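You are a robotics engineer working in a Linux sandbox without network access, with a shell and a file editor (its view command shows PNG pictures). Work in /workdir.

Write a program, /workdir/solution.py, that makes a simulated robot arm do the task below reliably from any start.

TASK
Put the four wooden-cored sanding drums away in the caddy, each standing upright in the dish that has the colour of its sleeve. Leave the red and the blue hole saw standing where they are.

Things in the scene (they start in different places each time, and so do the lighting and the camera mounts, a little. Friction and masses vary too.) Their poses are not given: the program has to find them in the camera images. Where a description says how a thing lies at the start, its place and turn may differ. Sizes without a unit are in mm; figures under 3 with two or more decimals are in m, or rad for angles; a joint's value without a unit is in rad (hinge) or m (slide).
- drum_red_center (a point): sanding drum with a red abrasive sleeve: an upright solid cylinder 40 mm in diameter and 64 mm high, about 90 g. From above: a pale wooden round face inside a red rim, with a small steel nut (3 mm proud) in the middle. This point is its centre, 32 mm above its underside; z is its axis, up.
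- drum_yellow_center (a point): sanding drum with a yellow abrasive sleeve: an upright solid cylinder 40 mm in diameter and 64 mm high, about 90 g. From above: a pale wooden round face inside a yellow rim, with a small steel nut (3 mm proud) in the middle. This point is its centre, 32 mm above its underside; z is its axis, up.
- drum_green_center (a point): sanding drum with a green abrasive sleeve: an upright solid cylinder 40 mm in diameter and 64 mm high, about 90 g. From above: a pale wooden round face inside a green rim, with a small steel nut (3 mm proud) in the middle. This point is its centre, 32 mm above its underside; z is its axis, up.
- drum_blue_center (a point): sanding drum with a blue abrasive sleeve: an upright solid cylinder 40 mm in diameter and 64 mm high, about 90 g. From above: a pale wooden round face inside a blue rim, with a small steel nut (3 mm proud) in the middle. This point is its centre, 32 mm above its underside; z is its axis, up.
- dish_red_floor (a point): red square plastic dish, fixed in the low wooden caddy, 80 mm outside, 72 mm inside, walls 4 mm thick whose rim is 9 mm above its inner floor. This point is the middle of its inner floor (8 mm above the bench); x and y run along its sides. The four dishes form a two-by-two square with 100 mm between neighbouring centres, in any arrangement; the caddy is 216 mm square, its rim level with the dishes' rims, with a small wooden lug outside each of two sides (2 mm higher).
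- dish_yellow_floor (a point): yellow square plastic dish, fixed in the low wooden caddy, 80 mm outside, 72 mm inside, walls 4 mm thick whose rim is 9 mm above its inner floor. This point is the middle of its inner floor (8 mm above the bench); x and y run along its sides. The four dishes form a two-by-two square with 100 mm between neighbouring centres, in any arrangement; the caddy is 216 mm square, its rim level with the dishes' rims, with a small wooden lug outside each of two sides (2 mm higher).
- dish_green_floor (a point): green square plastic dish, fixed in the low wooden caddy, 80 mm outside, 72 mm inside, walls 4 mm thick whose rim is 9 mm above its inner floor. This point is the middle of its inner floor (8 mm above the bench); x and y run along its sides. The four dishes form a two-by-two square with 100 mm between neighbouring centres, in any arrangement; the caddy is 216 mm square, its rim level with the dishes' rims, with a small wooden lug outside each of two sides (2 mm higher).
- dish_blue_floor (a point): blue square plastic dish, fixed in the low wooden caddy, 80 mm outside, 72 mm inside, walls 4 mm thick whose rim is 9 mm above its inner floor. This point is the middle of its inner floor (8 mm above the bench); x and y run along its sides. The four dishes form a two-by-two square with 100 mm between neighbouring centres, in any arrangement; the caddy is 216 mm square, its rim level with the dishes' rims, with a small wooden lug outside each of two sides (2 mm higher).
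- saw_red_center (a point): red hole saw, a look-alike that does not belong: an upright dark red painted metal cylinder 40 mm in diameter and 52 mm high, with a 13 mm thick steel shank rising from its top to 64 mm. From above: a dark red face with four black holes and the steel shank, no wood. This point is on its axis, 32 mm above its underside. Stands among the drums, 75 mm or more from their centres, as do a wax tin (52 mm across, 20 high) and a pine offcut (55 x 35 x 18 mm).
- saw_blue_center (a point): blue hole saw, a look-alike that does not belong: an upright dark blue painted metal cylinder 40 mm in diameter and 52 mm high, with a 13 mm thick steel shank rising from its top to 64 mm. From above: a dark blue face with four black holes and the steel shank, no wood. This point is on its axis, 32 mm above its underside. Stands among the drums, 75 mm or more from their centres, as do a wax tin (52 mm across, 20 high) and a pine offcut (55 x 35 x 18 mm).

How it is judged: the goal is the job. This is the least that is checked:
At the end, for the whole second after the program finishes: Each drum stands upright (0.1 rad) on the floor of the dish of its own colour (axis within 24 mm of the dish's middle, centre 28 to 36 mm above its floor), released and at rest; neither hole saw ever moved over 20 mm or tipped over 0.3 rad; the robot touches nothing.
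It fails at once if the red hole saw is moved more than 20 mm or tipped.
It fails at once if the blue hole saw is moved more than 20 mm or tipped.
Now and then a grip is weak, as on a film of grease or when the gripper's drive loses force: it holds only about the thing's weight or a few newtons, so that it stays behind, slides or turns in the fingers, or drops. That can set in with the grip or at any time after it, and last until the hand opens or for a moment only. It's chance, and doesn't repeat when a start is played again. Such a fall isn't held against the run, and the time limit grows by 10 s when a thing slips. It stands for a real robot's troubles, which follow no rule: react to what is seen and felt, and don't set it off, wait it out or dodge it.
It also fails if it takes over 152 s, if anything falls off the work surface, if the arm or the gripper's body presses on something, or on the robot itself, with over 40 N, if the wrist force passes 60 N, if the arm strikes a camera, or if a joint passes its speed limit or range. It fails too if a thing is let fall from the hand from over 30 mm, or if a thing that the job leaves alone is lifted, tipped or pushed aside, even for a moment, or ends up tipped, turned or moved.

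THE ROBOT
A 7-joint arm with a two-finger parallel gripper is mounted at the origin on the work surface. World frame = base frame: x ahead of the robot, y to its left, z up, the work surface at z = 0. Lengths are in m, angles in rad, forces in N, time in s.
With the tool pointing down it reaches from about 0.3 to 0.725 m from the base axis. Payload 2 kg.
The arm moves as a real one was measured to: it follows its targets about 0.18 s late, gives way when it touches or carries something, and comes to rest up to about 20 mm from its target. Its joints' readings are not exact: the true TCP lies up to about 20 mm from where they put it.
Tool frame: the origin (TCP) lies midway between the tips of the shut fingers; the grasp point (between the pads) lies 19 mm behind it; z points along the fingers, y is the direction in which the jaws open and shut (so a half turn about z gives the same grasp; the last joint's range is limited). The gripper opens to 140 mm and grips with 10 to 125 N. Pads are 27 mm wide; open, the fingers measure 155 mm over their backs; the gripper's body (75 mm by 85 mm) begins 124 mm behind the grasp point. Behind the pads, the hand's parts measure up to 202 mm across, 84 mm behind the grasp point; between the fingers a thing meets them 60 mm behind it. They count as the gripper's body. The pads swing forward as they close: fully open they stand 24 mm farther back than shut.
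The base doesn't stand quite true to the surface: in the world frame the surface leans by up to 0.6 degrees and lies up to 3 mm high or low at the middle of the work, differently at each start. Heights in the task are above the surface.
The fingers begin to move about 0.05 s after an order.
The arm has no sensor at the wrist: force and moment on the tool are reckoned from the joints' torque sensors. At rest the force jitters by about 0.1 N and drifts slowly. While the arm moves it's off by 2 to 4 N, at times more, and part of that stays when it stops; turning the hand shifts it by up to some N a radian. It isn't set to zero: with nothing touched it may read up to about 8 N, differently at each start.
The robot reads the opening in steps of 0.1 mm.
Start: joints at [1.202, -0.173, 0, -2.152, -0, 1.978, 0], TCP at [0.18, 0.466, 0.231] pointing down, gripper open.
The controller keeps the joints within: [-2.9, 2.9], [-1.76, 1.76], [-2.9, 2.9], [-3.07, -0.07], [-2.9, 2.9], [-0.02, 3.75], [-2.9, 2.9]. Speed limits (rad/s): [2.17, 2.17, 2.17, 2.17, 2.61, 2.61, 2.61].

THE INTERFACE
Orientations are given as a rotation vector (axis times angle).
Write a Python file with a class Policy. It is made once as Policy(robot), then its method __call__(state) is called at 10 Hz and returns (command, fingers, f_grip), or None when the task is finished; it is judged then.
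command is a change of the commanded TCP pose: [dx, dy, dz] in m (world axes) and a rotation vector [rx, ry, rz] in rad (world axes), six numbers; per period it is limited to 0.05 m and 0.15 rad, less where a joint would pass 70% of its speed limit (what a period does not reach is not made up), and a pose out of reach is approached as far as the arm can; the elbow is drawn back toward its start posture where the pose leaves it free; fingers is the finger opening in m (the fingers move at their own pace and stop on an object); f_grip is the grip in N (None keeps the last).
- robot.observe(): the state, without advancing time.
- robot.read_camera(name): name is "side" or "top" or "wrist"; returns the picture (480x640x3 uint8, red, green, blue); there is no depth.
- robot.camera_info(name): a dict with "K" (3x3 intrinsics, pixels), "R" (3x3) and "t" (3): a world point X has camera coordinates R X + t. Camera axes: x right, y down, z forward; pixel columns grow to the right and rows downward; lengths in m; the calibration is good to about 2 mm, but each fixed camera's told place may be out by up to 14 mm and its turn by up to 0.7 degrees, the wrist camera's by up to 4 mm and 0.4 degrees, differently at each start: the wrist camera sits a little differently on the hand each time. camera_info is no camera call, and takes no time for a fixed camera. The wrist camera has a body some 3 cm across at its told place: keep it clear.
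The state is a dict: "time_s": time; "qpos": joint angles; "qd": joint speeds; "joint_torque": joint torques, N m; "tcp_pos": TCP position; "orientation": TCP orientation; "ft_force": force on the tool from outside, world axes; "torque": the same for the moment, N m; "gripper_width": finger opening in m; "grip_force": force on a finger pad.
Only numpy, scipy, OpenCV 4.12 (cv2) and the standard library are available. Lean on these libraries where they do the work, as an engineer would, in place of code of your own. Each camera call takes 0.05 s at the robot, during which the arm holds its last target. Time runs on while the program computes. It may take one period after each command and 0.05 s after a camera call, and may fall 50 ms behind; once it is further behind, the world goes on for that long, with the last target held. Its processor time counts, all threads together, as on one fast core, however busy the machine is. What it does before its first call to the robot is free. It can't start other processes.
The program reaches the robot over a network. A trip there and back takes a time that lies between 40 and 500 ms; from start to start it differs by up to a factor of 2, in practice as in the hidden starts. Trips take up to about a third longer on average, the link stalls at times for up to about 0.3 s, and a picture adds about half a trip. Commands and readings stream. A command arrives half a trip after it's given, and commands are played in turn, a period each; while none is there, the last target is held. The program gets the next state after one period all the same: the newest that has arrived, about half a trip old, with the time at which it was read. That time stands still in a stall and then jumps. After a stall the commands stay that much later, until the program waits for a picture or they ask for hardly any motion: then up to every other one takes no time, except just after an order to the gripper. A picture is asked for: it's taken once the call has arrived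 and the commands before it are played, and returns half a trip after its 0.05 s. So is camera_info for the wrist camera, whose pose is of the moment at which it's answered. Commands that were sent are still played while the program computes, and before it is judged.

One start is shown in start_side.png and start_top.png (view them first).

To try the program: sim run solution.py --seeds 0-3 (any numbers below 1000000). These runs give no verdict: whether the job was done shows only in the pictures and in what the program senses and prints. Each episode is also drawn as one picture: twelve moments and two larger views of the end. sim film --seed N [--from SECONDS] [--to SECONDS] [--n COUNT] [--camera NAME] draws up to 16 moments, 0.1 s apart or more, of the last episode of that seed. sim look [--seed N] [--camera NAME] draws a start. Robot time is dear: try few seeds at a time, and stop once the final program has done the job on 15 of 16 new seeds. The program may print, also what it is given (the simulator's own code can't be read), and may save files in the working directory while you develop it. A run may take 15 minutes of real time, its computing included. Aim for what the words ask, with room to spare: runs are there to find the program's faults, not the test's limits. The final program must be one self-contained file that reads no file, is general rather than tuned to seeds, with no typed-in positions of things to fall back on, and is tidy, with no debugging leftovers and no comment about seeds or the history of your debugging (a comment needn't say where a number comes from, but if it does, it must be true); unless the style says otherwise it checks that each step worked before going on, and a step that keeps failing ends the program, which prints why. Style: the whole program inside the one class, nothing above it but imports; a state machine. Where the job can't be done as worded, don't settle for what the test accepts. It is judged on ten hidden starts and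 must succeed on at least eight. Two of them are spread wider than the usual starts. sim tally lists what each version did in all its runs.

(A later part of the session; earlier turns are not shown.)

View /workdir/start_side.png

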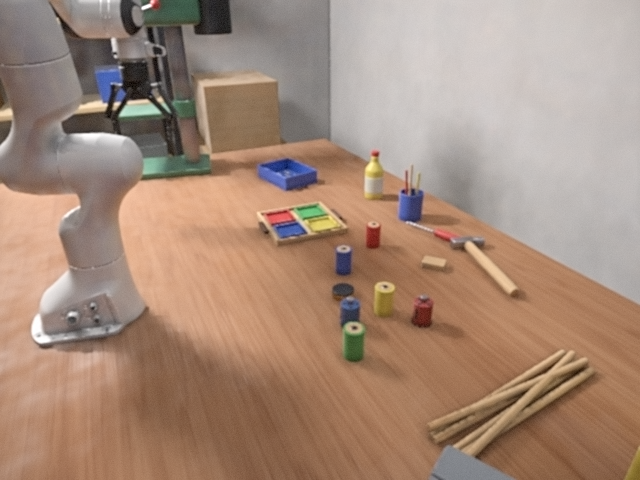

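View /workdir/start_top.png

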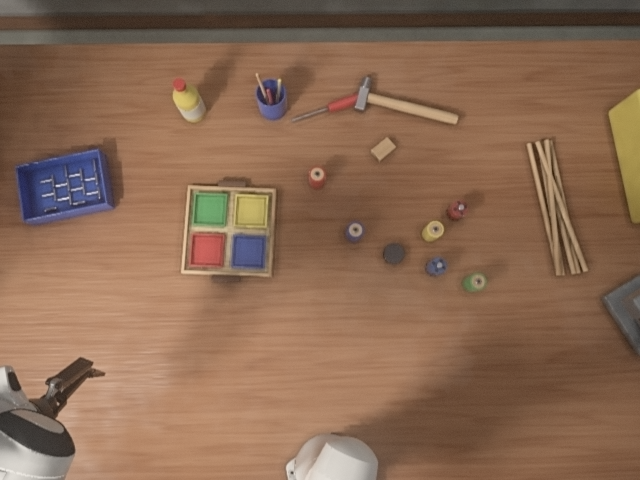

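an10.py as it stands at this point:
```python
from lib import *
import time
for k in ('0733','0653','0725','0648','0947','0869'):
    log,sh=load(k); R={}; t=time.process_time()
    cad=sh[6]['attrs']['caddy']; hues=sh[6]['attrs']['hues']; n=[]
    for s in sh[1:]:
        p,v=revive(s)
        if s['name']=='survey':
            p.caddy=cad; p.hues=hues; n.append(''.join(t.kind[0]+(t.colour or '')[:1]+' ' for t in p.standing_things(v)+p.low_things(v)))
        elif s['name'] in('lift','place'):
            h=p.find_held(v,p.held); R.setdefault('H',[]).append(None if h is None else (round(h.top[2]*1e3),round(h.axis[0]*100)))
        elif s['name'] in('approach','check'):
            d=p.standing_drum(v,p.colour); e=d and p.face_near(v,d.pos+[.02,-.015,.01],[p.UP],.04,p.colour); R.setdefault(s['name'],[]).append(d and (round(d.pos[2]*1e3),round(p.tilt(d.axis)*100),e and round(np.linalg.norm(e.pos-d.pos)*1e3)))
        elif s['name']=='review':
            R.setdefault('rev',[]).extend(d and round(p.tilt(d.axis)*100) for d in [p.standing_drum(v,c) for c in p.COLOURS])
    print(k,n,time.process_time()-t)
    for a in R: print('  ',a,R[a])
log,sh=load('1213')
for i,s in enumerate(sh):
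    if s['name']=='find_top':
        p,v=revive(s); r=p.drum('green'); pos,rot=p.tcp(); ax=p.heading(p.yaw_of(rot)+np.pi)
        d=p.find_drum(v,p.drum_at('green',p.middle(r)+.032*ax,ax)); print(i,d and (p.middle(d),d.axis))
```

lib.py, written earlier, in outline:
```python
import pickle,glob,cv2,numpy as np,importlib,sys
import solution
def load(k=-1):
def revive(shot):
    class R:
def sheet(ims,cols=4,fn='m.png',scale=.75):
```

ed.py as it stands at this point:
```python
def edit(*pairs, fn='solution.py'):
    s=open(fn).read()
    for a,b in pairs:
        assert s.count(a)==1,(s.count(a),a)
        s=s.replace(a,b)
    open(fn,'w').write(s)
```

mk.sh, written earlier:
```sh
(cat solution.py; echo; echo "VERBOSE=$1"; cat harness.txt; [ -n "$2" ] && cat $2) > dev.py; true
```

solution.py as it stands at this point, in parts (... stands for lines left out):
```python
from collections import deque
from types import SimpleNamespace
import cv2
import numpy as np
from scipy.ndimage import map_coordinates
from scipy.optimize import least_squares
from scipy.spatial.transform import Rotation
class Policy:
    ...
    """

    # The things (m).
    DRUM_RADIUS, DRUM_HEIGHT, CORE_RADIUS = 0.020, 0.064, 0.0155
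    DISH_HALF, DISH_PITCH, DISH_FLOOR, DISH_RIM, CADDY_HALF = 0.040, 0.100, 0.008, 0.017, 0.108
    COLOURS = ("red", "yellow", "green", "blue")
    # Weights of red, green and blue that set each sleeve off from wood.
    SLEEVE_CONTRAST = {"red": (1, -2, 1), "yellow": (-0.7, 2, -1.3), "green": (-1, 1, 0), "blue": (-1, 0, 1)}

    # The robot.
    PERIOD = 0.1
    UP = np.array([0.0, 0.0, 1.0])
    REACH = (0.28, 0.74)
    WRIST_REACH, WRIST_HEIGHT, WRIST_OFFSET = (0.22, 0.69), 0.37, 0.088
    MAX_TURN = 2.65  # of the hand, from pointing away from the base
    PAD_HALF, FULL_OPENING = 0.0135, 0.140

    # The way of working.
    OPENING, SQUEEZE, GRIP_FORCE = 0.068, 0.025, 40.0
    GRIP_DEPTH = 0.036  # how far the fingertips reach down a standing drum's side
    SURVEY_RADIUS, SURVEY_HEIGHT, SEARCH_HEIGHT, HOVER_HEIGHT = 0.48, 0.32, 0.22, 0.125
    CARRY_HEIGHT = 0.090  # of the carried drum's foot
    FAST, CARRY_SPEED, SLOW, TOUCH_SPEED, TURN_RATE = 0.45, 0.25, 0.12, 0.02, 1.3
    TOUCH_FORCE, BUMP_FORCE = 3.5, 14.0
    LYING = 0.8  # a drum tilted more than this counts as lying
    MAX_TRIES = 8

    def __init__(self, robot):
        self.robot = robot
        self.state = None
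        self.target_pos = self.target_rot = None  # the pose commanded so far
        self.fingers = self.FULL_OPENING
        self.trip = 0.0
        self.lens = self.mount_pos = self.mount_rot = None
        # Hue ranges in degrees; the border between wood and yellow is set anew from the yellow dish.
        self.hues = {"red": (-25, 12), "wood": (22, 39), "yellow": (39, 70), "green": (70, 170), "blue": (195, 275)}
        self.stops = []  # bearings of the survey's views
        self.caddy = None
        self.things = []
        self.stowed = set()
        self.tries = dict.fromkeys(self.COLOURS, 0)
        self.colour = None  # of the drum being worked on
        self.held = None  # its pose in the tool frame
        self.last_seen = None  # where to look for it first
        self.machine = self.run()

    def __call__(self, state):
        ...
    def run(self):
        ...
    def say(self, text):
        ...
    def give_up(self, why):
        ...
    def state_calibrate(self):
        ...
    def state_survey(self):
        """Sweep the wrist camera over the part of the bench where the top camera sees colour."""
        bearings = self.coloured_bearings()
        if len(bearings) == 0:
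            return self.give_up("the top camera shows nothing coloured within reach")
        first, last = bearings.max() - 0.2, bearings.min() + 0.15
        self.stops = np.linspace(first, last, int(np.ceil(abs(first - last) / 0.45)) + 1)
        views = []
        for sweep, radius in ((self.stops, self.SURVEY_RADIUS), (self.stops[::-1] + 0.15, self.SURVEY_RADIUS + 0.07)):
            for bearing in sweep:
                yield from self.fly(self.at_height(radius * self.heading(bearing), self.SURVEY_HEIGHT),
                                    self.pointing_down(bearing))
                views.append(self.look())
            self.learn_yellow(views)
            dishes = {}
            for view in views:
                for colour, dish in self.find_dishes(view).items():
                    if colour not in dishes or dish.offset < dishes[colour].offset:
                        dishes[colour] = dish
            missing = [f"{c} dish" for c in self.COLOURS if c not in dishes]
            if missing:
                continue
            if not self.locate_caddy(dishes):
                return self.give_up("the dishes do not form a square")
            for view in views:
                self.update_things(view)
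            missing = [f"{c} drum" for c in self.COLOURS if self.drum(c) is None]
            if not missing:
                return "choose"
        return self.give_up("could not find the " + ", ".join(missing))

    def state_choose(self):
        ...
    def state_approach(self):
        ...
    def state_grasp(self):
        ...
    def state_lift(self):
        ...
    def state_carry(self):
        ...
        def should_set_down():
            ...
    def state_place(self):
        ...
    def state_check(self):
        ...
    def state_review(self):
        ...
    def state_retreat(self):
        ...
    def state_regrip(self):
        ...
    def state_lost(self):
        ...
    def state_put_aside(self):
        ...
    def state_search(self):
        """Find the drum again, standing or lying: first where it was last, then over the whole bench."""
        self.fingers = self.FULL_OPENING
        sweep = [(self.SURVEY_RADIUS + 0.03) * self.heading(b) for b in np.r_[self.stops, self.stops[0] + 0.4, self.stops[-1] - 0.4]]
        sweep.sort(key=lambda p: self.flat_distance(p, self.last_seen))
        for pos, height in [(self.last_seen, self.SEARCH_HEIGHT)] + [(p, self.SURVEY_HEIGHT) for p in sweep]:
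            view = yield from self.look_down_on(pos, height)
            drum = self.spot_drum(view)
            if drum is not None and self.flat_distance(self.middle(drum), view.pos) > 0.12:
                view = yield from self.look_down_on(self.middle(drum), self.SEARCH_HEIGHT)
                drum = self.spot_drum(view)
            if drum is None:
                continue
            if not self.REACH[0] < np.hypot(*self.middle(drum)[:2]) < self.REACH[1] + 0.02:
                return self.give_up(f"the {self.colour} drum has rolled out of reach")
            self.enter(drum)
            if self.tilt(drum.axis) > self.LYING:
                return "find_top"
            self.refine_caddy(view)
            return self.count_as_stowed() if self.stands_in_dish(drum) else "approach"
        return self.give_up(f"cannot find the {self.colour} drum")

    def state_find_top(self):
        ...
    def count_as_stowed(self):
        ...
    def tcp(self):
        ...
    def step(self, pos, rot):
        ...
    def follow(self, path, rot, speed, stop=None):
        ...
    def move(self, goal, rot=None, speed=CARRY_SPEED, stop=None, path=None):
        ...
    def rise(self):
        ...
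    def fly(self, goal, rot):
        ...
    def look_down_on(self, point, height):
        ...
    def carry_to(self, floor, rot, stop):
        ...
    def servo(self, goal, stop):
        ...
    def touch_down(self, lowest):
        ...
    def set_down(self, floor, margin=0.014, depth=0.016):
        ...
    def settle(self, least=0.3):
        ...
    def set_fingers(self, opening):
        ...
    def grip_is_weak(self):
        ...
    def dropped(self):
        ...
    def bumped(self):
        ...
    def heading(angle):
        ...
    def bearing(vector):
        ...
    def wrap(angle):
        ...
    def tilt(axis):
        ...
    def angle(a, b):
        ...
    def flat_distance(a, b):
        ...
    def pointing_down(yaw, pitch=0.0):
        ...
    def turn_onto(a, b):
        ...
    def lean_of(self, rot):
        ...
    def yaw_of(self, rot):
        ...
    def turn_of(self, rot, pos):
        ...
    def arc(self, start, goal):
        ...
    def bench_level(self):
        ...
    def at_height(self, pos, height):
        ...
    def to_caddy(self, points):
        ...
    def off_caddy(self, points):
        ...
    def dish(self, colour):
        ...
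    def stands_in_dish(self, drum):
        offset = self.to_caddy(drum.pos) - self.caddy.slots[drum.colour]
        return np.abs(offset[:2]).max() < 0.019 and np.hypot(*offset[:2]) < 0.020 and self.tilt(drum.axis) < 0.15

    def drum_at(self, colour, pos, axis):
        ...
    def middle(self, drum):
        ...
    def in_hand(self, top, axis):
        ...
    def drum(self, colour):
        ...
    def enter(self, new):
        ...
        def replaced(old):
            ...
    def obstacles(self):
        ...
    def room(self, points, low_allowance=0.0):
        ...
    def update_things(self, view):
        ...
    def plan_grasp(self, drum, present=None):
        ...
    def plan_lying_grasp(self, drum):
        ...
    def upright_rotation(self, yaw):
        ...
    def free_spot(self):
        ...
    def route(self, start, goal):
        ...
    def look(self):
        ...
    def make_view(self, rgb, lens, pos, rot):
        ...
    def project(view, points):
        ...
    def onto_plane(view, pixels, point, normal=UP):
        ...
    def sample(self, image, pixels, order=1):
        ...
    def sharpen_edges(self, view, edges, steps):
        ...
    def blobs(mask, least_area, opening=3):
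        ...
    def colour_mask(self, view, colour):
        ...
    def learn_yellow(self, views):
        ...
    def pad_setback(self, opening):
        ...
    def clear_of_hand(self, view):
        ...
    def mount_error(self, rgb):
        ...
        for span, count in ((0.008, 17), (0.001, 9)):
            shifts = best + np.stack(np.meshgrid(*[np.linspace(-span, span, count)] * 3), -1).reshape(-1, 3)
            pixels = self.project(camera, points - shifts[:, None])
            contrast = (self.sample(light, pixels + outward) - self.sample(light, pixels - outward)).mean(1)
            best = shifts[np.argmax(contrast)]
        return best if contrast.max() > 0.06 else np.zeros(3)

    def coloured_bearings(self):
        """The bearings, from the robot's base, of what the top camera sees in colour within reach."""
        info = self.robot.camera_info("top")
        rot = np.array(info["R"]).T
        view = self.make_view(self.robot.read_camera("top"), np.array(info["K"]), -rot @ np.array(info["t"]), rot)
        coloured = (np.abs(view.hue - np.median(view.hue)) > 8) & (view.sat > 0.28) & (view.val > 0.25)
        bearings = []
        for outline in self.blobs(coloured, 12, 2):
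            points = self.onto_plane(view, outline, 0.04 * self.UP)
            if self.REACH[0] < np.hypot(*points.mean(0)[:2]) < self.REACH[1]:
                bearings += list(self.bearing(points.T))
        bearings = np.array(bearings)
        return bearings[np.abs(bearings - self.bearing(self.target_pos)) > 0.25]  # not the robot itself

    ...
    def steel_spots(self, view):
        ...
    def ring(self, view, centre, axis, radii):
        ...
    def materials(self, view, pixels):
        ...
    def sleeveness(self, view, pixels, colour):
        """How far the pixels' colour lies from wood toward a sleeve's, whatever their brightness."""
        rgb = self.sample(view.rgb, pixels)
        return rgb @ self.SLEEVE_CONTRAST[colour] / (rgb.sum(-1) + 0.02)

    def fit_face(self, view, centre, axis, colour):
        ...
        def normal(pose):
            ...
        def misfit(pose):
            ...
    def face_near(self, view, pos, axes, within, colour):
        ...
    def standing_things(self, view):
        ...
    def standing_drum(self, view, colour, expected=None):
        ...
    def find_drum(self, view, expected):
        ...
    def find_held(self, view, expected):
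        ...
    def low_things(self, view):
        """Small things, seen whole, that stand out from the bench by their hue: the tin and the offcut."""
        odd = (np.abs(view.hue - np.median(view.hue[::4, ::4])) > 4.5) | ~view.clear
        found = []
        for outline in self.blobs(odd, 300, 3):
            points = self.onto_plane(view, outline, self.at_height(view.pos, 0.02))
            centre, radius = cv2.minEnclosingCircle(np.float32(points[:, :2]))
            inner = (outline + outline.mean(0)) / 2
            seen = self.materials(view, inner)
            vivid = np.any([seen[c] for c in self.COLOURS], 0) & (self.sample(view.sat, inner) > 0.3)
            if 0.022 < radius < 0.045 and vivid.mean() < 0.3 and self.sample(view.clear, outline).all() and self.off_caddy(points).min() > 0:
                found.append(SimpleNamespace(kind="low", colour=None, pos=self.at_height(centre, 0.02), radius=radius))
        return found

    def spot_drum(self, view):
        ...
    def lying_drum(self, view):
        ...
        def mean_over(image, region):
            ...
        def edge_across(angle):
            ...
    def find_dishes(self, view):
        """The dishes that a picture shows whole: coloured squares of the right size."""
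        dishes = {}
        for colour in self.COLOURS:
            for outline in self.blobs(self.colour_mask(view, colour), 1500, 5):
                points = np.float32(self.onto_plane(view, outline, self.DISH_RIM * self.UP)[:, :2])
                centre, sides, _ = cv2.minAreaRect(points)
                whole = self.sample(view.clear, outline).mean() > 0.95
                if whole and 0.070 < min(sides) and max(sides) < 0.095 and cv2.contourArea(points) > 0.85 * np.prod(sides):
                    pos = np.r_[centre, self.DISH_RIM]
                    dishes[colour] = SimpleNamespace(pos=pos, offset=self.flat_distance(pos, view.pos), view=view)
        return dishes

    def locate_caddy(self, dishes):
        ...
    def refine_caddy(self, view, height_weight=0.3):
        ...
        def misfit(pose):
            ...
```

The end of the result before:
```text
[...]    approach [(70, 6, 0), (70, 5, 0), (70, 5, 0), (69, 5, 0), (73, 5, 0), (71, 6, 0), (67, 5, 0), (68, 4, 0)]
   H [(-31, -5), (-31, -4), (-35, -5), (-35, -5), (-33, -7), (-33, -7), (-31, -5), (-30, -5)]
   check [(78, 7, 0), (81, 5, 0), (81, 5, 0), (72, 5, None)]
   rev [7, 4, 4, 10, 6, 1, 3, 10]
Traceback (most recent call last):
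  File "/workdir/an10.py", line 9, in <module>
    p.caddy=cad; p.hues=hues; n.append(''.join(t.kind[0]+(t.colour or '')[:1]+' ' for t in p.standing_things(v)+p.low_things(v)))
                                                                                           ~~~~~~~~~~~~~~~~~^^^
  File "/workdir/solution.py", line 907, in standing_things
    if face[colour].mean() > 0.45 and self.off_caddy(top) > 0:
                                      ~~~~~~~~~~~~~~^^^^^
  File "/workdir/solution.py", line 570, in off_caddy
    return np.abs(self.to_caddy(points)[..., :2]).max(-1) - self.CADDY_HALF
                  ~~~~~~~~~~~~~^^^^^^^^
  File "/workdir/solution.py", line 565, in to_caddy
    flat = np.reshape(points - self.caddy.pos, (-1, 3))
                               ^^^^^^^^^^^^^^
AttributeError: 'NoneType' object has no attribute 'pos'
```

```bash
cd /workdir; sed -i "s/sh\[6\]/sh[-1]/g" an10.py; OMP_NUM_THREADS=1 python3 an10.py | tail -n +11; wc solution.py
```

```text
0725 ['l l ', 'dr sb l l l ', 'dr dy sr sb db l l ', 'dg dy sr db sb l l ', 'dg dy dr sr db sb l l l ', 'dr dy sb db l l l ', 'l l l l ', 'l '] 3.852119654
   approach [(78, 4, 0), (77, 4, 0), (69, 6, 0), (71, 7, 0), (75, 5, 0), (75, 5, 0), (75, 5, 0), (75, 5, 0), (79, 6, 0), (78, 6, 0)]
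   H [(-34, -5), (-35, -3), (-36, -6), (-49, -29), (-34, -5), (-33, -6), (-33, -6), (-34, -6), (-35, -5)]
   check [(86, 2, 0), (78, 5, 0), (84, 5, 0), (86, 6, 0)]
   rev [5, 7, 8, 4, 4, 10, 8, 4]
0648 ['sb l ', 'dy sb dg dr sr l l l ', 'db dy dg sb sr dr l l l '] 2.3628423839999986
   approach [(64, 2, 0), (66, 3, 0), (64, 3, 0), (66, 5, 0), (71, 3, 0), (70, 4, 0), (71, 3, 0), (70, 6, 0), (70, 4, 0), (69, 4, 0)]
   H [(-39, 2), (-37, -5), (-35, -2), (-34, -3), (-36, -1), (-35, -4), (-35, -2), (-36, 0)]
   check [(76, 2, 0), (84, 3, 0), (82, 4, 0), (81, 3, 0)]
   rev [3, 8, 8, 4]
0947 ['dr l ', 'dr db l l ', 'dy db dg l l ', 'sr sb dg l l '] 2.010803750000001
   approach [(77, 4, 0), (76, 5, 0), (76, 3, 0), (75, 3, 0), (76, 3, 0), (75, 3, 0), (70, 9, 0), (71, 6, 0), (70, 9, 0), (70, 8, 0), (76, 5, 0), (75, 4, 0)]
   H [(-33, -2), (-33, -3), (-32, -4), (-34, -4), (-34, -4), (-32, -5), (-38, -6), (-39, -4), (-32, -4), (-32, -4)]
   check [(86, 4, 0), (85, 3, 0), (80, 7, 0), (86, 4, 0)]
   rev [3, 6, 4, 6]
0869 ['', 'dr l ', 'dy db dr sr sb dg l ', 'dy sr db dg sb l l '] 1.657607282999999
   approach [(76, 7, 0), (74, 8, 0), (74, 6, 0), (73, 7, 0), (67, 9, 0), (69, 8, 0), (71, 5, 0), (71, 4, 0)]
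   H [(-35, -7), (-35, -7), (-34, -6), (-35, -4), (-36, -4), (-36, -3), (-35, -4), (-35, -4)]
   check [(85, 8, 0), (85, 6, 0), (78, 4, 0), (89, 5, 0)]
   rev [5, 6, 8, 0]
10 (array([0.5639, 0.2923, 0.04  ]), array([ 0.5469, -0.8078,  0.22  ]))
11 None
12 None
13 None
15 (array([0.5638, 0.2925, 0.0391]), array([ 0.5436, -0.8089,  0.224 ]))
16 None
17 None
18 None
20 (array([0.5638, 0.2923, 0.0392]), array([ 0.5445, -0.8076,  0.2266]))
21 None
22 None
23 None
 1079  6401 57979 solution.py
```

```bash
cd /workdir; grep -c "def " solution.py; grep "def " solution.py | sort | uniq -d; cat > an11.py <<'E'
from lib import *
log,sh=load('0725'); T=[]
hues=sh[-1]['attrs']['hues']
for i in (1,2):
    p,v=revive(sh[i]); p.hues=hues; print(p.find_dishes(v).keys()); T.append(sh[i]['rgb'][...,::-1]); 
    T.append(np.uint8(np.stack([p.colour_mask(v,c) for c in('blue','green','red')],-1)*255+p.colour_mask(v,'yellow')[...,None]*np.array([0,200,200])))
s=[s for s in sh if s['name']=='place'][1]; p,v=revive(s); pos,rot=p.tcp()
h=p.find_held(v,p.held)
im=cv2.resize(s['rgb'][240:400,200:413,::-1],(640,480),interpolation=cv2.INTER_CUBIC)
px=p.ring(v,pos+rot.apply(h.top),rot.apply(h.axis),[.0155])[:,0]
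cv2.polylines(im,[np.int32((px-[200,240])*3+1)],True,(255,0,255)); T.append(im)
g=np.stack(np.meshgrid(np.arange(640)/3+200,np.arange(480)/3+240),-1)
T.append(cv2.applyColorMap(np.uint8(np.clip(p.sleeveness(v,g,'yellow')*1000+20,0,255)),cv2.COLORMAP_TURBO))
sheet(T,3,scale=1)
E
python3 an11.py
```

View /workdir/m.png

```text
105
        def misfit(pose):
dict_keys(['red', 'yellow', 'green', 'blue'])
dict_keys([])
```

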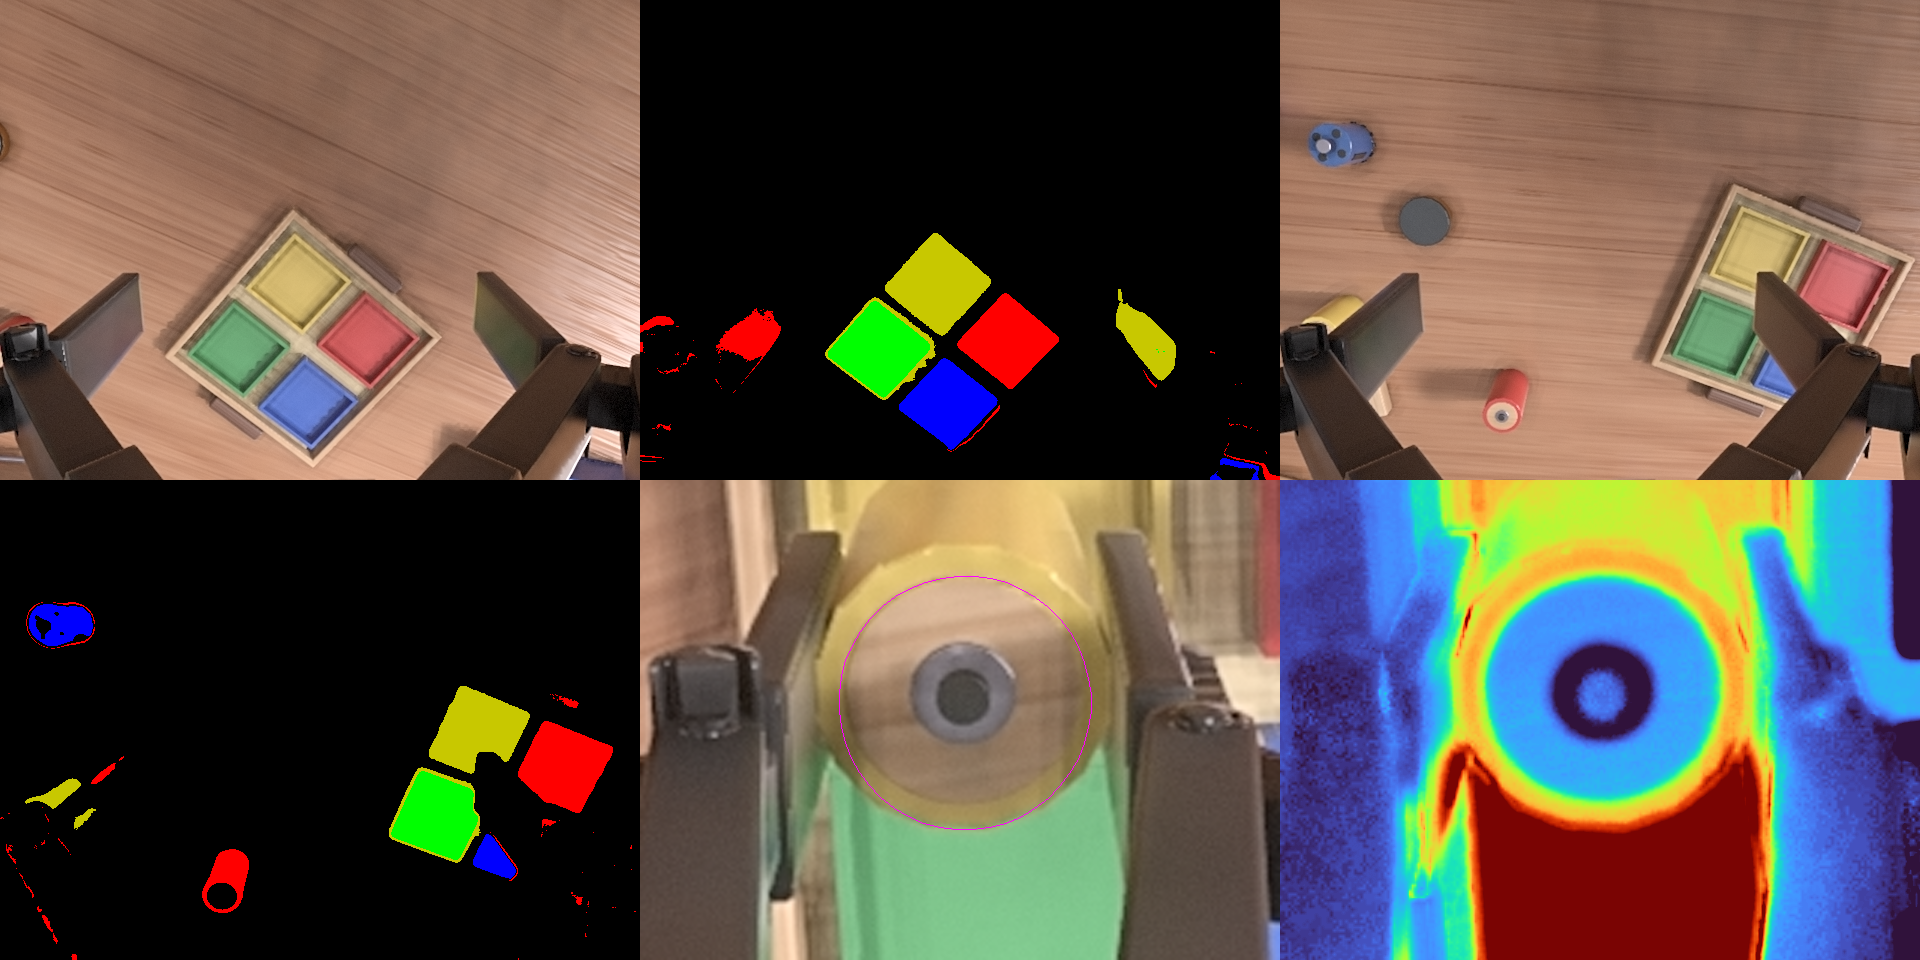

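```bash
cd /workdir; python3 - <<'E'
from ed import edit
edit(
('"yellow": (-0.7, 2, -1.3)','"yellow": (-1.3, 3.8, -2.5)'),
('''        return rgb @ self.SLEEVE_CONTRAST[colour] / (rgb.sum(-1) + 0.02)''','''        return np.minimum(rgb @ self.SLEEVE_CONTRAST[colour] / (rgb.sum(-1) + 0.02), 0.28)  # green is no more than yellow'''),
("colour), 1500, 5)","colour), 1500, 9)"),
("self.tilt(drum.axis) < 0.15","self.tilt(drum.axis) < 0.16"),
('''        bearings = self.coloured_bearings()
        if len(bearings) == 0:
            return self.give_up("the top camera shows nothing coloured within reach")
        first, last = bearings.max() - 0.2, bearings.min() + 0.15
''','''        points = self.coloured_points()
        if len(points) == 0:
            return self.give_up("the top camera shows nothing coloured within reach")
        bearings = self.bearing(points.T)
        first, last = bearings.max() - 0.2, bearings.min() + 0.15
        self.survey_radius = np.clip(np.hypot(*points.T[:2]).min() + 0.12, 0.42, 0.55)
'''),
("((self.stops, self.SURVEY_RADIUS), (self.stops[::-1] + 0.15, self.SURVEY_RADIUS + 0.07))","((self.stops, self.survey_radius), (self.stops[::-1] + 0.15, self.survey_radius + 0.06))"),
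("(self.SURVEY_RADIUS + 0.03) * self.heading(b)","self.survey_radius * self.heading(b)"),
("SURVEY_RADIUS, SURVEY_HEIGHT, SEARCH_HEIGHT, HOVER_HEIGHT = 0.48, 0.32","SURVEY_HEIGHT, SEARCH_HEIGHT, HOVER_HEIGHT = 0.32"),
("        self.stops = []  # bearings of the survey's views\n","        self.stops = self.survey_radius = None  # bearings and distance of the survey's views from the base\n"),
('''    def coloured_bearings(self):
        """The bearings, from the robot's base, of what the top camera sees in colour within reach."""''','''    def coloured_points(self):
        """Points on the outlines of what the top camera sees in colour within reach."""'''),
('''        bearings = []
        for outline in self.blobs(coloured, 12, 2):
            points = self.onto_plane(view, outline, 0.04 * self.UP)
            if self.REACH[0] < np.hypot(*points.mean(0)[:2]) < self.REACH[1]:
                bearings += list(self.bearing(points.T))
        bearings = np.array(bearings)
        return bearings[np.abs(bearings - self.bearing(self.target_pos)) > 0.25]  # not the robot itself
''','''        found = []
        for outline in self.blobs(coloured, 12, 2):
            points = self.onto_plane(view, outline, 0.04 * self.UP)
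            centre = points.mean(0)
            on_robot = abs(self.bearing(centre) - self.bearing(self.target_pos)) < 0.25
            if self.REACH[0] < np.hypot(*centre[:2]) < self.REACH[1] and not on_robot:
                found += list(points)
        return np.array(found)
'''),
)
E
OMP_NUM_THREADS=1 python3 an10.py | grep -E "^   H|check|rev"; sh mk.sh 1 drop.txt; sim run dev.py --seeds 8
```

```text
   H [(-34, -3), (-33, -3), (-36, -4), (-36, -3), None, (-34, -4), (-34, -4), (-38, -4), (-37, -5)]
   check [(86, 2, 0), (87, 2, 0), (83, 5, 0), (78, 3, 0)]
   rev [8, 2, 9, 5]
   H [(-31, -5), (-31, -4), (-35, -5), (-35, -5), (-33, -7), (-33, -7), (-31, -5), (-30, -5)]
   check [(78, 7, 0), (81, 5, 0), (81, 5, 0), (72, 4, None)]
   rev [7, 4, 4, 8, 6, 2, 3, 10]
   H [(-34, -5), (-35, -3), (-36, -6), (-36, -5), (-34, -5), (-33, -6), (-33, -6), (-34, -6), (-35, -5)]
   check [(86, 2, 0), (78, 5, 0), (84, 5, 0), (86, 6, 0)]
   rev [4, 7, 8, 4, 4, 10, 8, 4]
   H [(-38, 1), (-37, -5), (-34, -3), (-34, -3), (-36, -1), (-35, -4), (-35, -2), (-36, -1)]
   check [(76, 2, 0), (84, 3, 0), (82, 4, 0), (81, 3, 0)]
   rev [3, 8, 5, 4]
   H [(-33, -2), (-33, -3), (-32, -4), (-34, -4), (-34, -4), (-32, -6), (-37, -6), (-38, -4), (-32, -4), (-32, -4)]
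   check [(86, 4, 0), (85, 3, 0), (79, 8, 0), (86, 3, 0)]
   rev [3, 8, 4, 6]
   H [(-35, -7), (-35, -7), (-34, -6), (-35, -4), (-36, -4), (-36, -4), (-35, -4), (-35, -4)]
   check [(85, 8, 0), (85, 6, 0), (78, 4, 0), (88, 5, 0)]
   rev [5, 8, 6, 0]
seed 8: stopped at 152.01 s: out of time (152.01 s, 1.2 s of it while the program computed)
  peaks (forces smoothed over 0.04 s; joint_speed as a share of its limit): {'wrist_N': 7.01, 'joint_speed': 0.57}
  printed:
      [0.0] calibrate None [0.1799 0.4655 0.2295] w 0.1400 f 0.0
    mount err [-0.0015 -0.0018  0.004 ] trip 0.11
      [0.4] survey None [0.1799 0.4655 0.2295] w 0.1400 f 0.0
        caddy True [0.5035 0.2515 0.0249] [-0.0012 -0.0003  0.0079]
      [8.5] choose None [ 0.4623 -0.2887  0.3156] w 0.1400 f 0.0
        yellow 41.83024 ['l', 'd', 's', 'l', 'd', 's', 'd', 'd', 'l'] level 0.008
         low None [0.3898 0.2151 0.0279] 0.034
         drum green [ 0.554  -0.1618  0.0736] 0.020
         saw red [ 0.4905 -0.1226  0.0719] 0.020
         low None [ 0.7396 -0.1464  0.0279] 0.029
         drum yellow [ 0.5615 -0.4542  0.0539] 0.020
         saw blue [ 0.6057 -0.3433  0.0719] 0.020
         drum blue [ 0.6448 -0.2555  0.0753] 0.020
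         drum red [ 0.4176 -0.2494  0.0758] 0.020
         low None [ 0.4801 -0.2081  0.0279] 0.025
      [8.8] approach green [ 0.462  -0.289   0.3157] w 0.1400 f 0.0
        face (array([ 0.5502, -0.1574,  0.0743]), array([ 0.0011,  0.0051, -0.0554]), array([-0.0248,  0.0251,  0.9994]))
        face (array([ 0.5499, -0.156 ,  0.0731]), array([-0.0006,  0.0012, -0.014 ]), array([-0.0253,  0.0287,  0.9993]))
      [12.9] grasp green [ 0.5505 -0.1571  0.087 ] w 0.0680 f 0.0
      [15.7] lift green [ 0.5506 -0.1558  0.0387] w 0.0381 f 39.9
        held (array([-0.0012, -0.0002, -0.0338]), 0.046)
      [17.1] carry green [ 0.557  -0.157   0.1303] w 0.0381 f 39.7
    FORCED DROP 20.2083
      [21.0] place green [0.5401 0.3113 0.1241] w 0.0359 f 0.0
      [21.4] lost green [0.5407 0.3102 0.1236] w 0.0250 f 0.0
      21.4 s: the green drum slipped out of the fingers
      [21.4] search green [0.5407 0.3102 0.1236] w 0.0250 f 0.0
        lying 1.580616 (array([0.5165, 0.254 , 0.0379]), array([ 0.342 , -0.9397, -0.    ]))
      [23.3] find_top green [0.5837 0.3353 0.2245] w 0.1400 f 0.0
      23.3 s: the green drum lies on its side
        face (array([0.517 , 0.2188, 0.0447]), array([ 0.0011, -0.034 , -0.083 ]), array([ 0.297 , -0.9548,  0.011 ]))
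      [26.6] approach green [0.5159 0.2528 0.1277] w 0.0680 f 0.0
        face (array([0.5164, 0.2191, 0.0443]), array([ 0.0109, -0.0321, -0.084 ]), array([ 0.2958, -0.9552,  0.0143]))
        face (array([0.5159, 0.2199, 0.0435]), array([ 0.0118, -0.0306, -0.059 ]), array([ 0.2865, -0.9578,  0.0217]))
      [29.4] grasp green [0.5041 0.2505 0.1025] w 0.0680 f 0.0
        touch: -0.0015 above lowest, df -0.5
      [33.0] lift green [0.5063 0.2541 0.0293] w 0.0378 f 40.3
        held (array([-0.0226, -0.0002, -0.0263]), 1.017)
      [34.4] put_aside green [0.5139 0.2626 0.131 ] w 0.0378 f 40.2
      34.4 s: the green drum is not upright in the hand; setting it on the bench
        touch: 0.0222 above lowest, df 0.8
      [44.4] approach green [0.2882 0.297  0.1291] w 0.0780 f 0.0
        face (array([0.2827, 0.2903, 0.0729]), array([ 0.0085,  0.0014, -0.0585]), array([-0.0324, -0.018 ,  0.9993]))
        face (array([0.2821, 0.2899, 0.0712]), array([ 0.0005,  0.0003, -0.0171]), array([-0.0402, -0.0279,  0.9988]))
      [49.8] grasp green [0.2816 0.2896 0.0883] w 0.0680 f 0.0
      [52.2] lift green [0.2827 0.2906 0.0361] w 0.0383 f 39.9
        held (array([-0.0019, -0.0001, -0.0357]), 0.038)
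      [53.8] carry green [0.2873 0.295  0.1303] w 0.0383 f 39.6
      [56.2] place green [0.5429 0.3054 0.1225] w 0.0383 f 39.6
        held (array([-0.002 , -0.0002, -0.0357]), 0.036)
        caddy True [0.4996 0.2542 0.0213] [-0.0039  0.0028 -0.0036]
        touch: 0.0214 above lowest, df 4.7
      [59.7] check green [0.5368 0.3161 0.045 ] w 0.0678 f 0.0
        caddy True [0.5002 0.2538 0.023 ] [ 0.0006 -0.0004  0.0017]
        in dish True [-0.0008  0.0015  0.0692] tilt 0.040
      61.2 s: the green drum stands in its dish
      [61.2] choose green [0.5423 0.3221 0.1272] w 0.0680 f 0.0
      [61.3] approach red [0.5423 0.3221 0.1272] w 0.0680 f 0.0
        face (array([ 0.4181, -0.2416,  0.0738]), array([-0.0041, -0.0036, -0.0549]), array([-0.004 ,  0.0293,  0.9996]))
        face (array([ 0.4184, -0.2401,  0.0722]), array([ 0.0012,  0.002 , -0.017 ]), array([-0.0324,  0.0308,  0.999 ]))
      [66.0] grasp red [ 0.4172 -0.242   0.0891] w 0.0680 f 0.0
      [68.3] lift red [ 0.4195 -0.2404  0.0374] w 0.0381 f 39.8
        held (array([-0.0016, -0.0003, -0.0344]), 0.047)
      [69.8] carry red [ 0.4262 -0.2413  0.1282] w 0.0381 f 39.6
    FORCED DROP 72.3833
      [73.8] place red [0.5568 0.2163 0.123 ] w 0.0250 f 0.0
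      [74.0] lost red [0.5572 0.2157 0.1228] w 0.0250 f 0.0
      74.0 s: the red drum slipped out of the fingers
      [74.0] search red [0.5572 0.2157 0.1228] w 0.0250 f 0.0
        lying 1.5918276 (array([0.5898, 0.1128, 0.036 ]), array([ 0.5  , -0.866, -0.   ]))
      [75.8] find_top red [0.6042 0.233  0.2223] w 0.1400 f 0.0
      75.8 s: the red drum lies on its side
        face (array([0.5979, 0.0791, 0.0268]), array([ 0.0103, -0.0305, -0.0986]), array([ 0.5563, -0.8299,  0.0421]))
      [79.5] approach red [0.5876 0.1096 0.1255] w 0.0680 f 0.0
        face (array([0.5981, 0.0785, 0.0277]), array([ 0.0192, -0.0318, -0.1003]), array([ 0.5521, -0.833 ,  0.0354]))
        face (array([0.5971, 0.0795, 0.0253]), array([ 0.0195, -0.0272, -0.0602]), array([ 0.554 , -0.8319,  0.0319]))
      [82.3] grasp red [0.5777 0.1067 0.0855] w 0.0680 f 0.0
        touch: -0.0001 above lowest, df 0.5
      [85.8] lift red [0.5781 0.1073 0.0122] w 0.0378 f 40.5
        held (array([-0.0204, -0.0003, -0.0245]), 0.99)
      [87.4] put_aside red [0.5846 0.1063 0.1274] w 0.0378 f 40.3
      87.4 s: the red drum is not upright in the hand; setting it on the bench
        touch: 0.0259 above lowest, df 4.4
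      [96.7] approach red [0.2848 0.297  0.1249] w 0.0780 f 0.0
        face (array([0.2807, 0.2872, 0.0733]), array([ 0.0126, -0.0046, -0.0599]), array([-0.0395, -0.0046,  0.9992]))
        face (array([0.2797, 0.2882, 0.0716]), array([-0.0005,  0.0003, -0.0171]), array([-0.018 , -0.0316,  0.9993]))
      [102.4] grasp red [0.2802 0.2879 0.0887] w 0.0680 f 0.0
      [104.6] lift red [0.2806 0.2891 0.0374] w 0.0381 f 39.9
        held (array([-0.0013, -0.0003, -0.0341]), 0.042)
      [106.1] carry red [0.2849 0.2942 0.128 ] w 0.0381 f 39.7
      [109.5] place red [0.5596 0.2099 0.1213] w 0.0381 f 39.7
        held (array([-0.0014, -0.0004, -0.0342]), 0.038)
        caddy True [0.4967 0.2521 0.0176] [-0.0035 -0.0017 -0.0054]
        touch: 0.0243 above lowest, df 4.9
      [113.0] check red [0.5563 0.2152 0.0466] w 0.0662 f 0.0
        caddy True [0.4977 0.2513 0.0188] [ 0.001  -0.0008  0.0011]
        in dish True [0.0001 0.0009 0.072 ] tilt 0.042
     114.6 s: the red drum stands in its dish
      [114.6] choose red [0.5631 0.2204 0.1245] w 0.0680 f 0.0
      [114.7] approach blue [0.5631 0.2204 0.1245] w 0.0680 f 0.0
        face (array([ 0.6477, -0.2498,  0.0746]), array([-0.0033, -0.0075, -0.0488]), array([-0.0283,  0.0307,  0.9991]))
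        face (array([ 0.6471, -0.2494,  0.0734]), array([ 0.001 , -0.0003, -0.0145]), array([-0.0275,  0.0374,  0.9989]))
      [120.3] grasp blue [ 0.6461 -0.2492  0.0879] w 0.0680 f 0.0
      [122.9] lift blue [ 0.6472 -0.2495  0.0419] w 0.0383 f 39.4
        held (array([-0.0007, -0.0005, -0.0319]), 0.026)
      [124.3] carry blue [ 0.6541 -0.2515  0.1245] w 0.0383 f 39.4
      [128.4] place blue [0.4335 0.2915 0.1192] w 0.0383 f 39.4
        held (array([-0.0009, -0.0004, -0.0327]), 0.008)
        caddy True [0.4843 0.253  0.0232] [-0.0134  0.0017  0.0044]
        touch: 0.0188 above lowest, df 7.3
      [132.9] check blue [0.429  0.2913 0.0463] w 0.0679 f 0.0
        caddy True [0.4984 0.2569 0.0242] [0.0141 0.0039 0.001 ]
        in dish True [-0.0082 -0.0058  0.0664] tilt 0.045
     134.5 s: the blue drum stands in its dish
      [134.5] choose blue [0.4369 0.2939 0.1303] w 0.0680 f 0.0
      [134.6] approach yellow [0.4369 0.2939 0.1303] w 0.0680 f 0.0
        face (array([ 0.5502, -0.4419,  0.0691]), array([-0.0127,  0.0085, -0.0595]), array([0.0291, 0.0608, 0.9977]))
        face (array([ 0.5506, -0.4403,  0.0699]), array([ 0.0007,  0.0013, -0.0147]), array([0.0035, 0.0573, 0.9984]))
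      [141.1] grasp yellow [ 0.5499 -0.4417  0.0846] w 0.0680 f 0.0
      [143.9] lift yellow [ 0.5507 -0.4406  0.0358] w 0.0384 f 39.6
        held (array([-0.0011, -0.0003, -0.0349]), 0.059)
      [145.5] carry yellow [ 0.5566 -0.4446  0.1296] w 0.0384 f 39.5
    data/run_1799221724.07.pkl
      [150.3] place yellow [0.4488 0.1989 0.1238] w 0.0384 f 39.5
        held (array([-0.0011, -0.0002, -0.0355]), 0.035)
        caddy True [0.4959 0.2523 0.0296] [-0.0025 -0.0047  0.0054]
seed 8 drawn, picture: /workdir/pics/film_12_8.png
1 run
```

```bash
cd /workdir; cat > an12.py <<'E'
from lib import *
from scipy.spatial.transform import Rotation
def overlay(s):
    p,v=revive(s); im=s['rgb'][...,::-1].copy(); E=[]
    o=p.sharpen_edges
    def sp(*a): e=o(*a); E.append(e); return e
    p.sharpen_edges=sp
    def dr(col):
      for c,sl in p.caddy.slots.items():
        P=p.caddy.pos+Rotation.from_euler('z',p.caddy.yaw).apply(sl+.04*np.array([[1,1,0],[1,-1,0],[-1,-1,0],[-1,1,0]]))
        cv2.polylines(im,[np.int32(p.project(v,P))],True,col)
    dr((255,255,255)); a=p.caddy.pos.copy(); r=p.refine_caddy(v); dr((0,0,0))
    for e in (E[0] if E else []): cv2.circle(im,tuple(np.int32(e)),2,(255,0,255),-1)
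    cv2.putText(im,str(r)+str(np.round((p.caddy.pos-a)*1e3)),(5,25),0,.8,(255,255,255),2)
    return im
if __name__=='__main__':
    T=[]
    for k in sys.argv[1:]:
        log,sh=load(k); T+=[overlay(s) for s in sh if s['name']=='place' and s['attrs']['state']['grip_force']>1]
    sheet(T,4)
E
python3 an12.py 1724 0733 0653 0869
```

View /workdir/m.png

```bash
cd /workdir; sim film --seed 8 --from 29 --to 46 --n 12 --camera side
```

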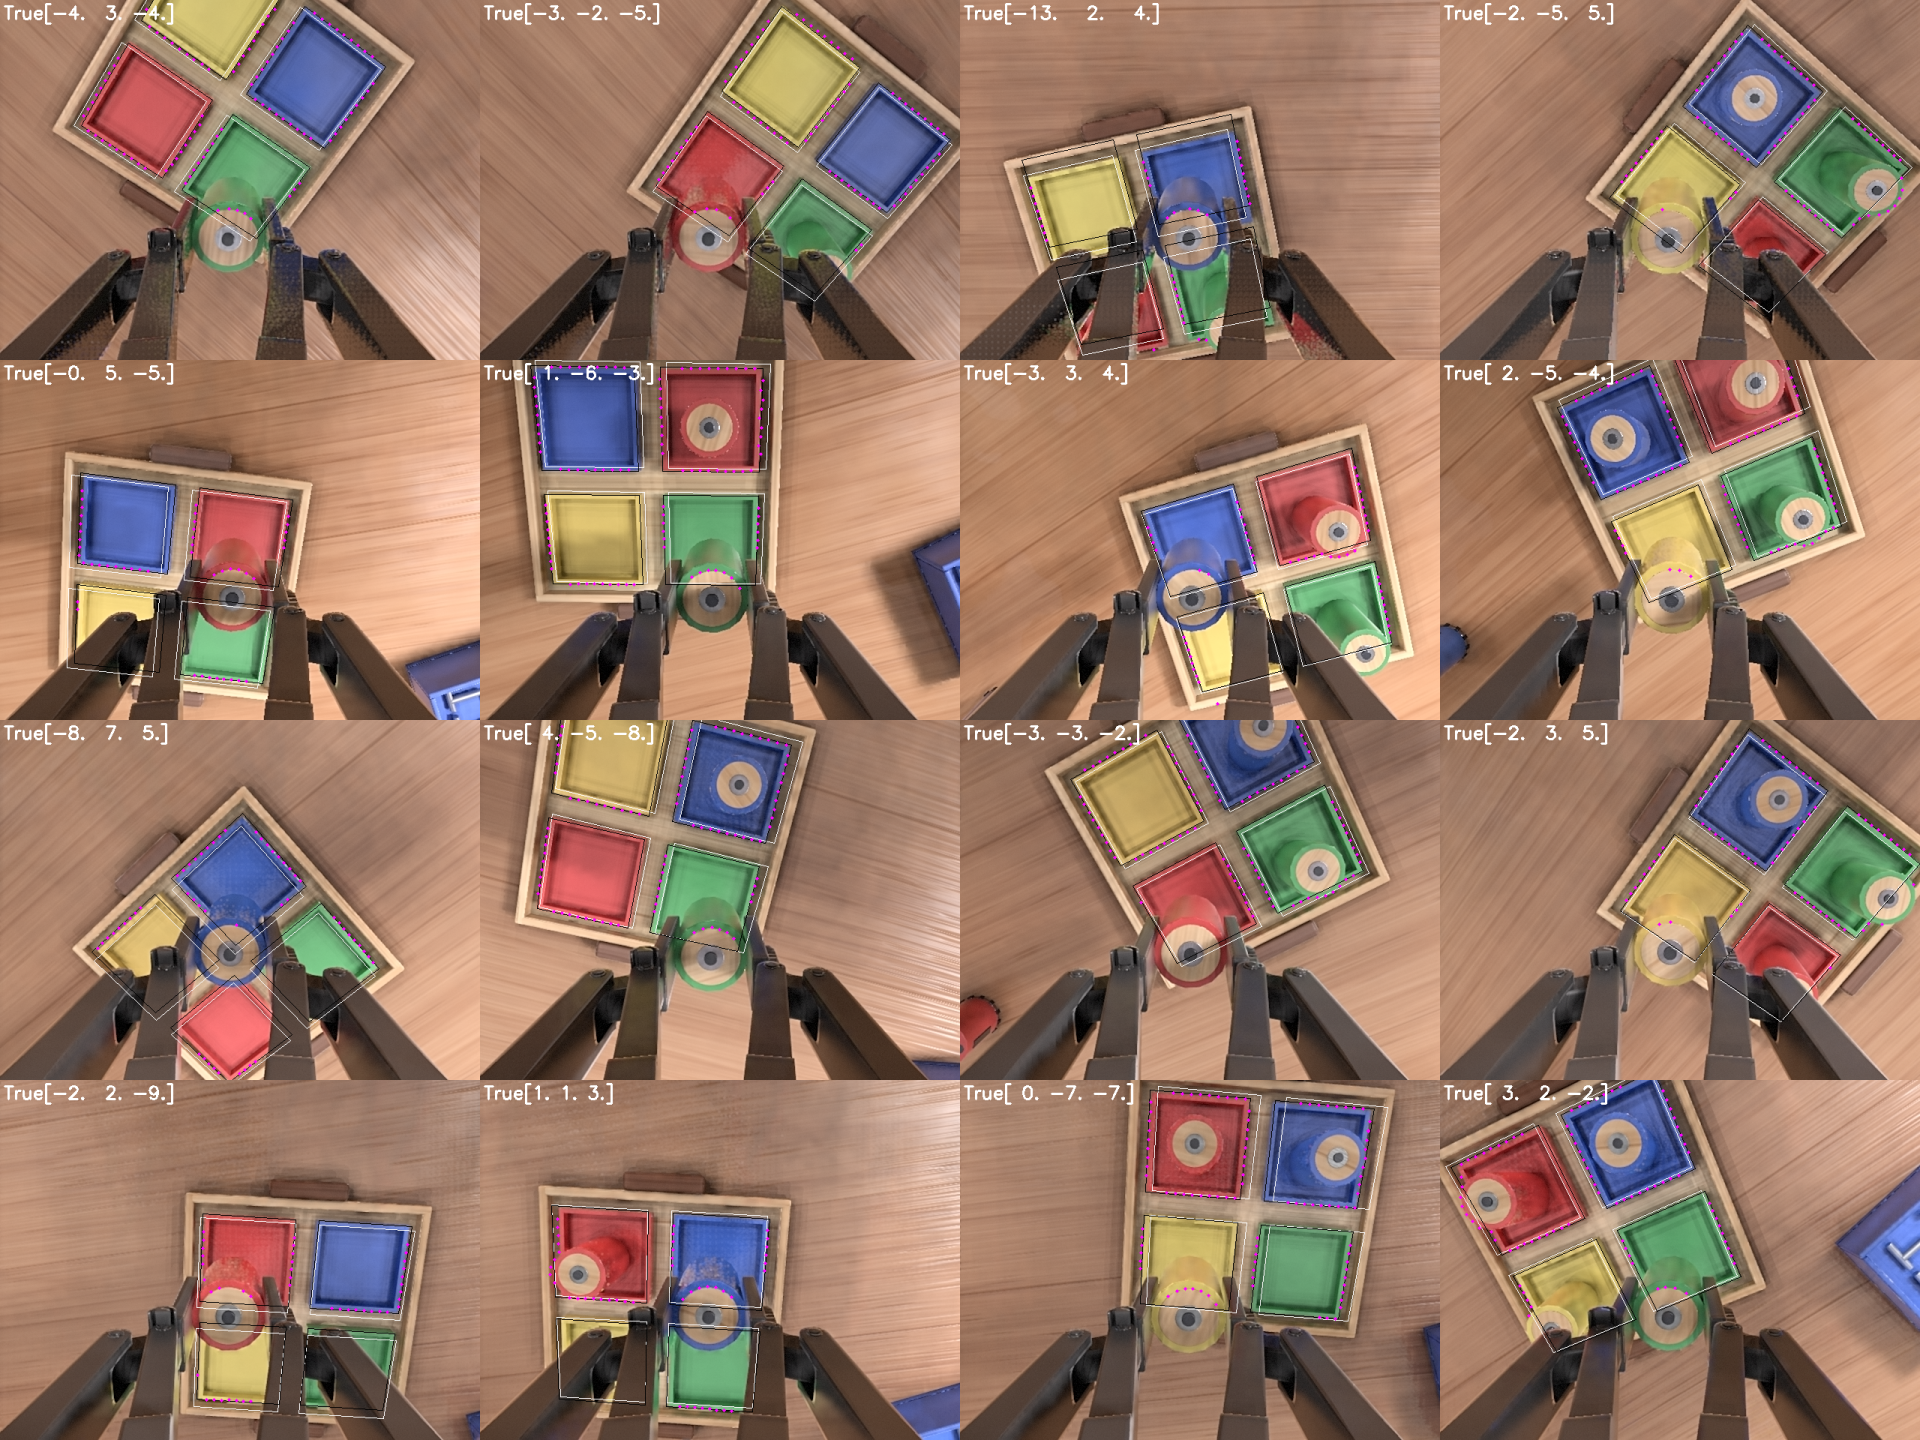

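```text
picture: /workdir/pics/part_0_8.png
```

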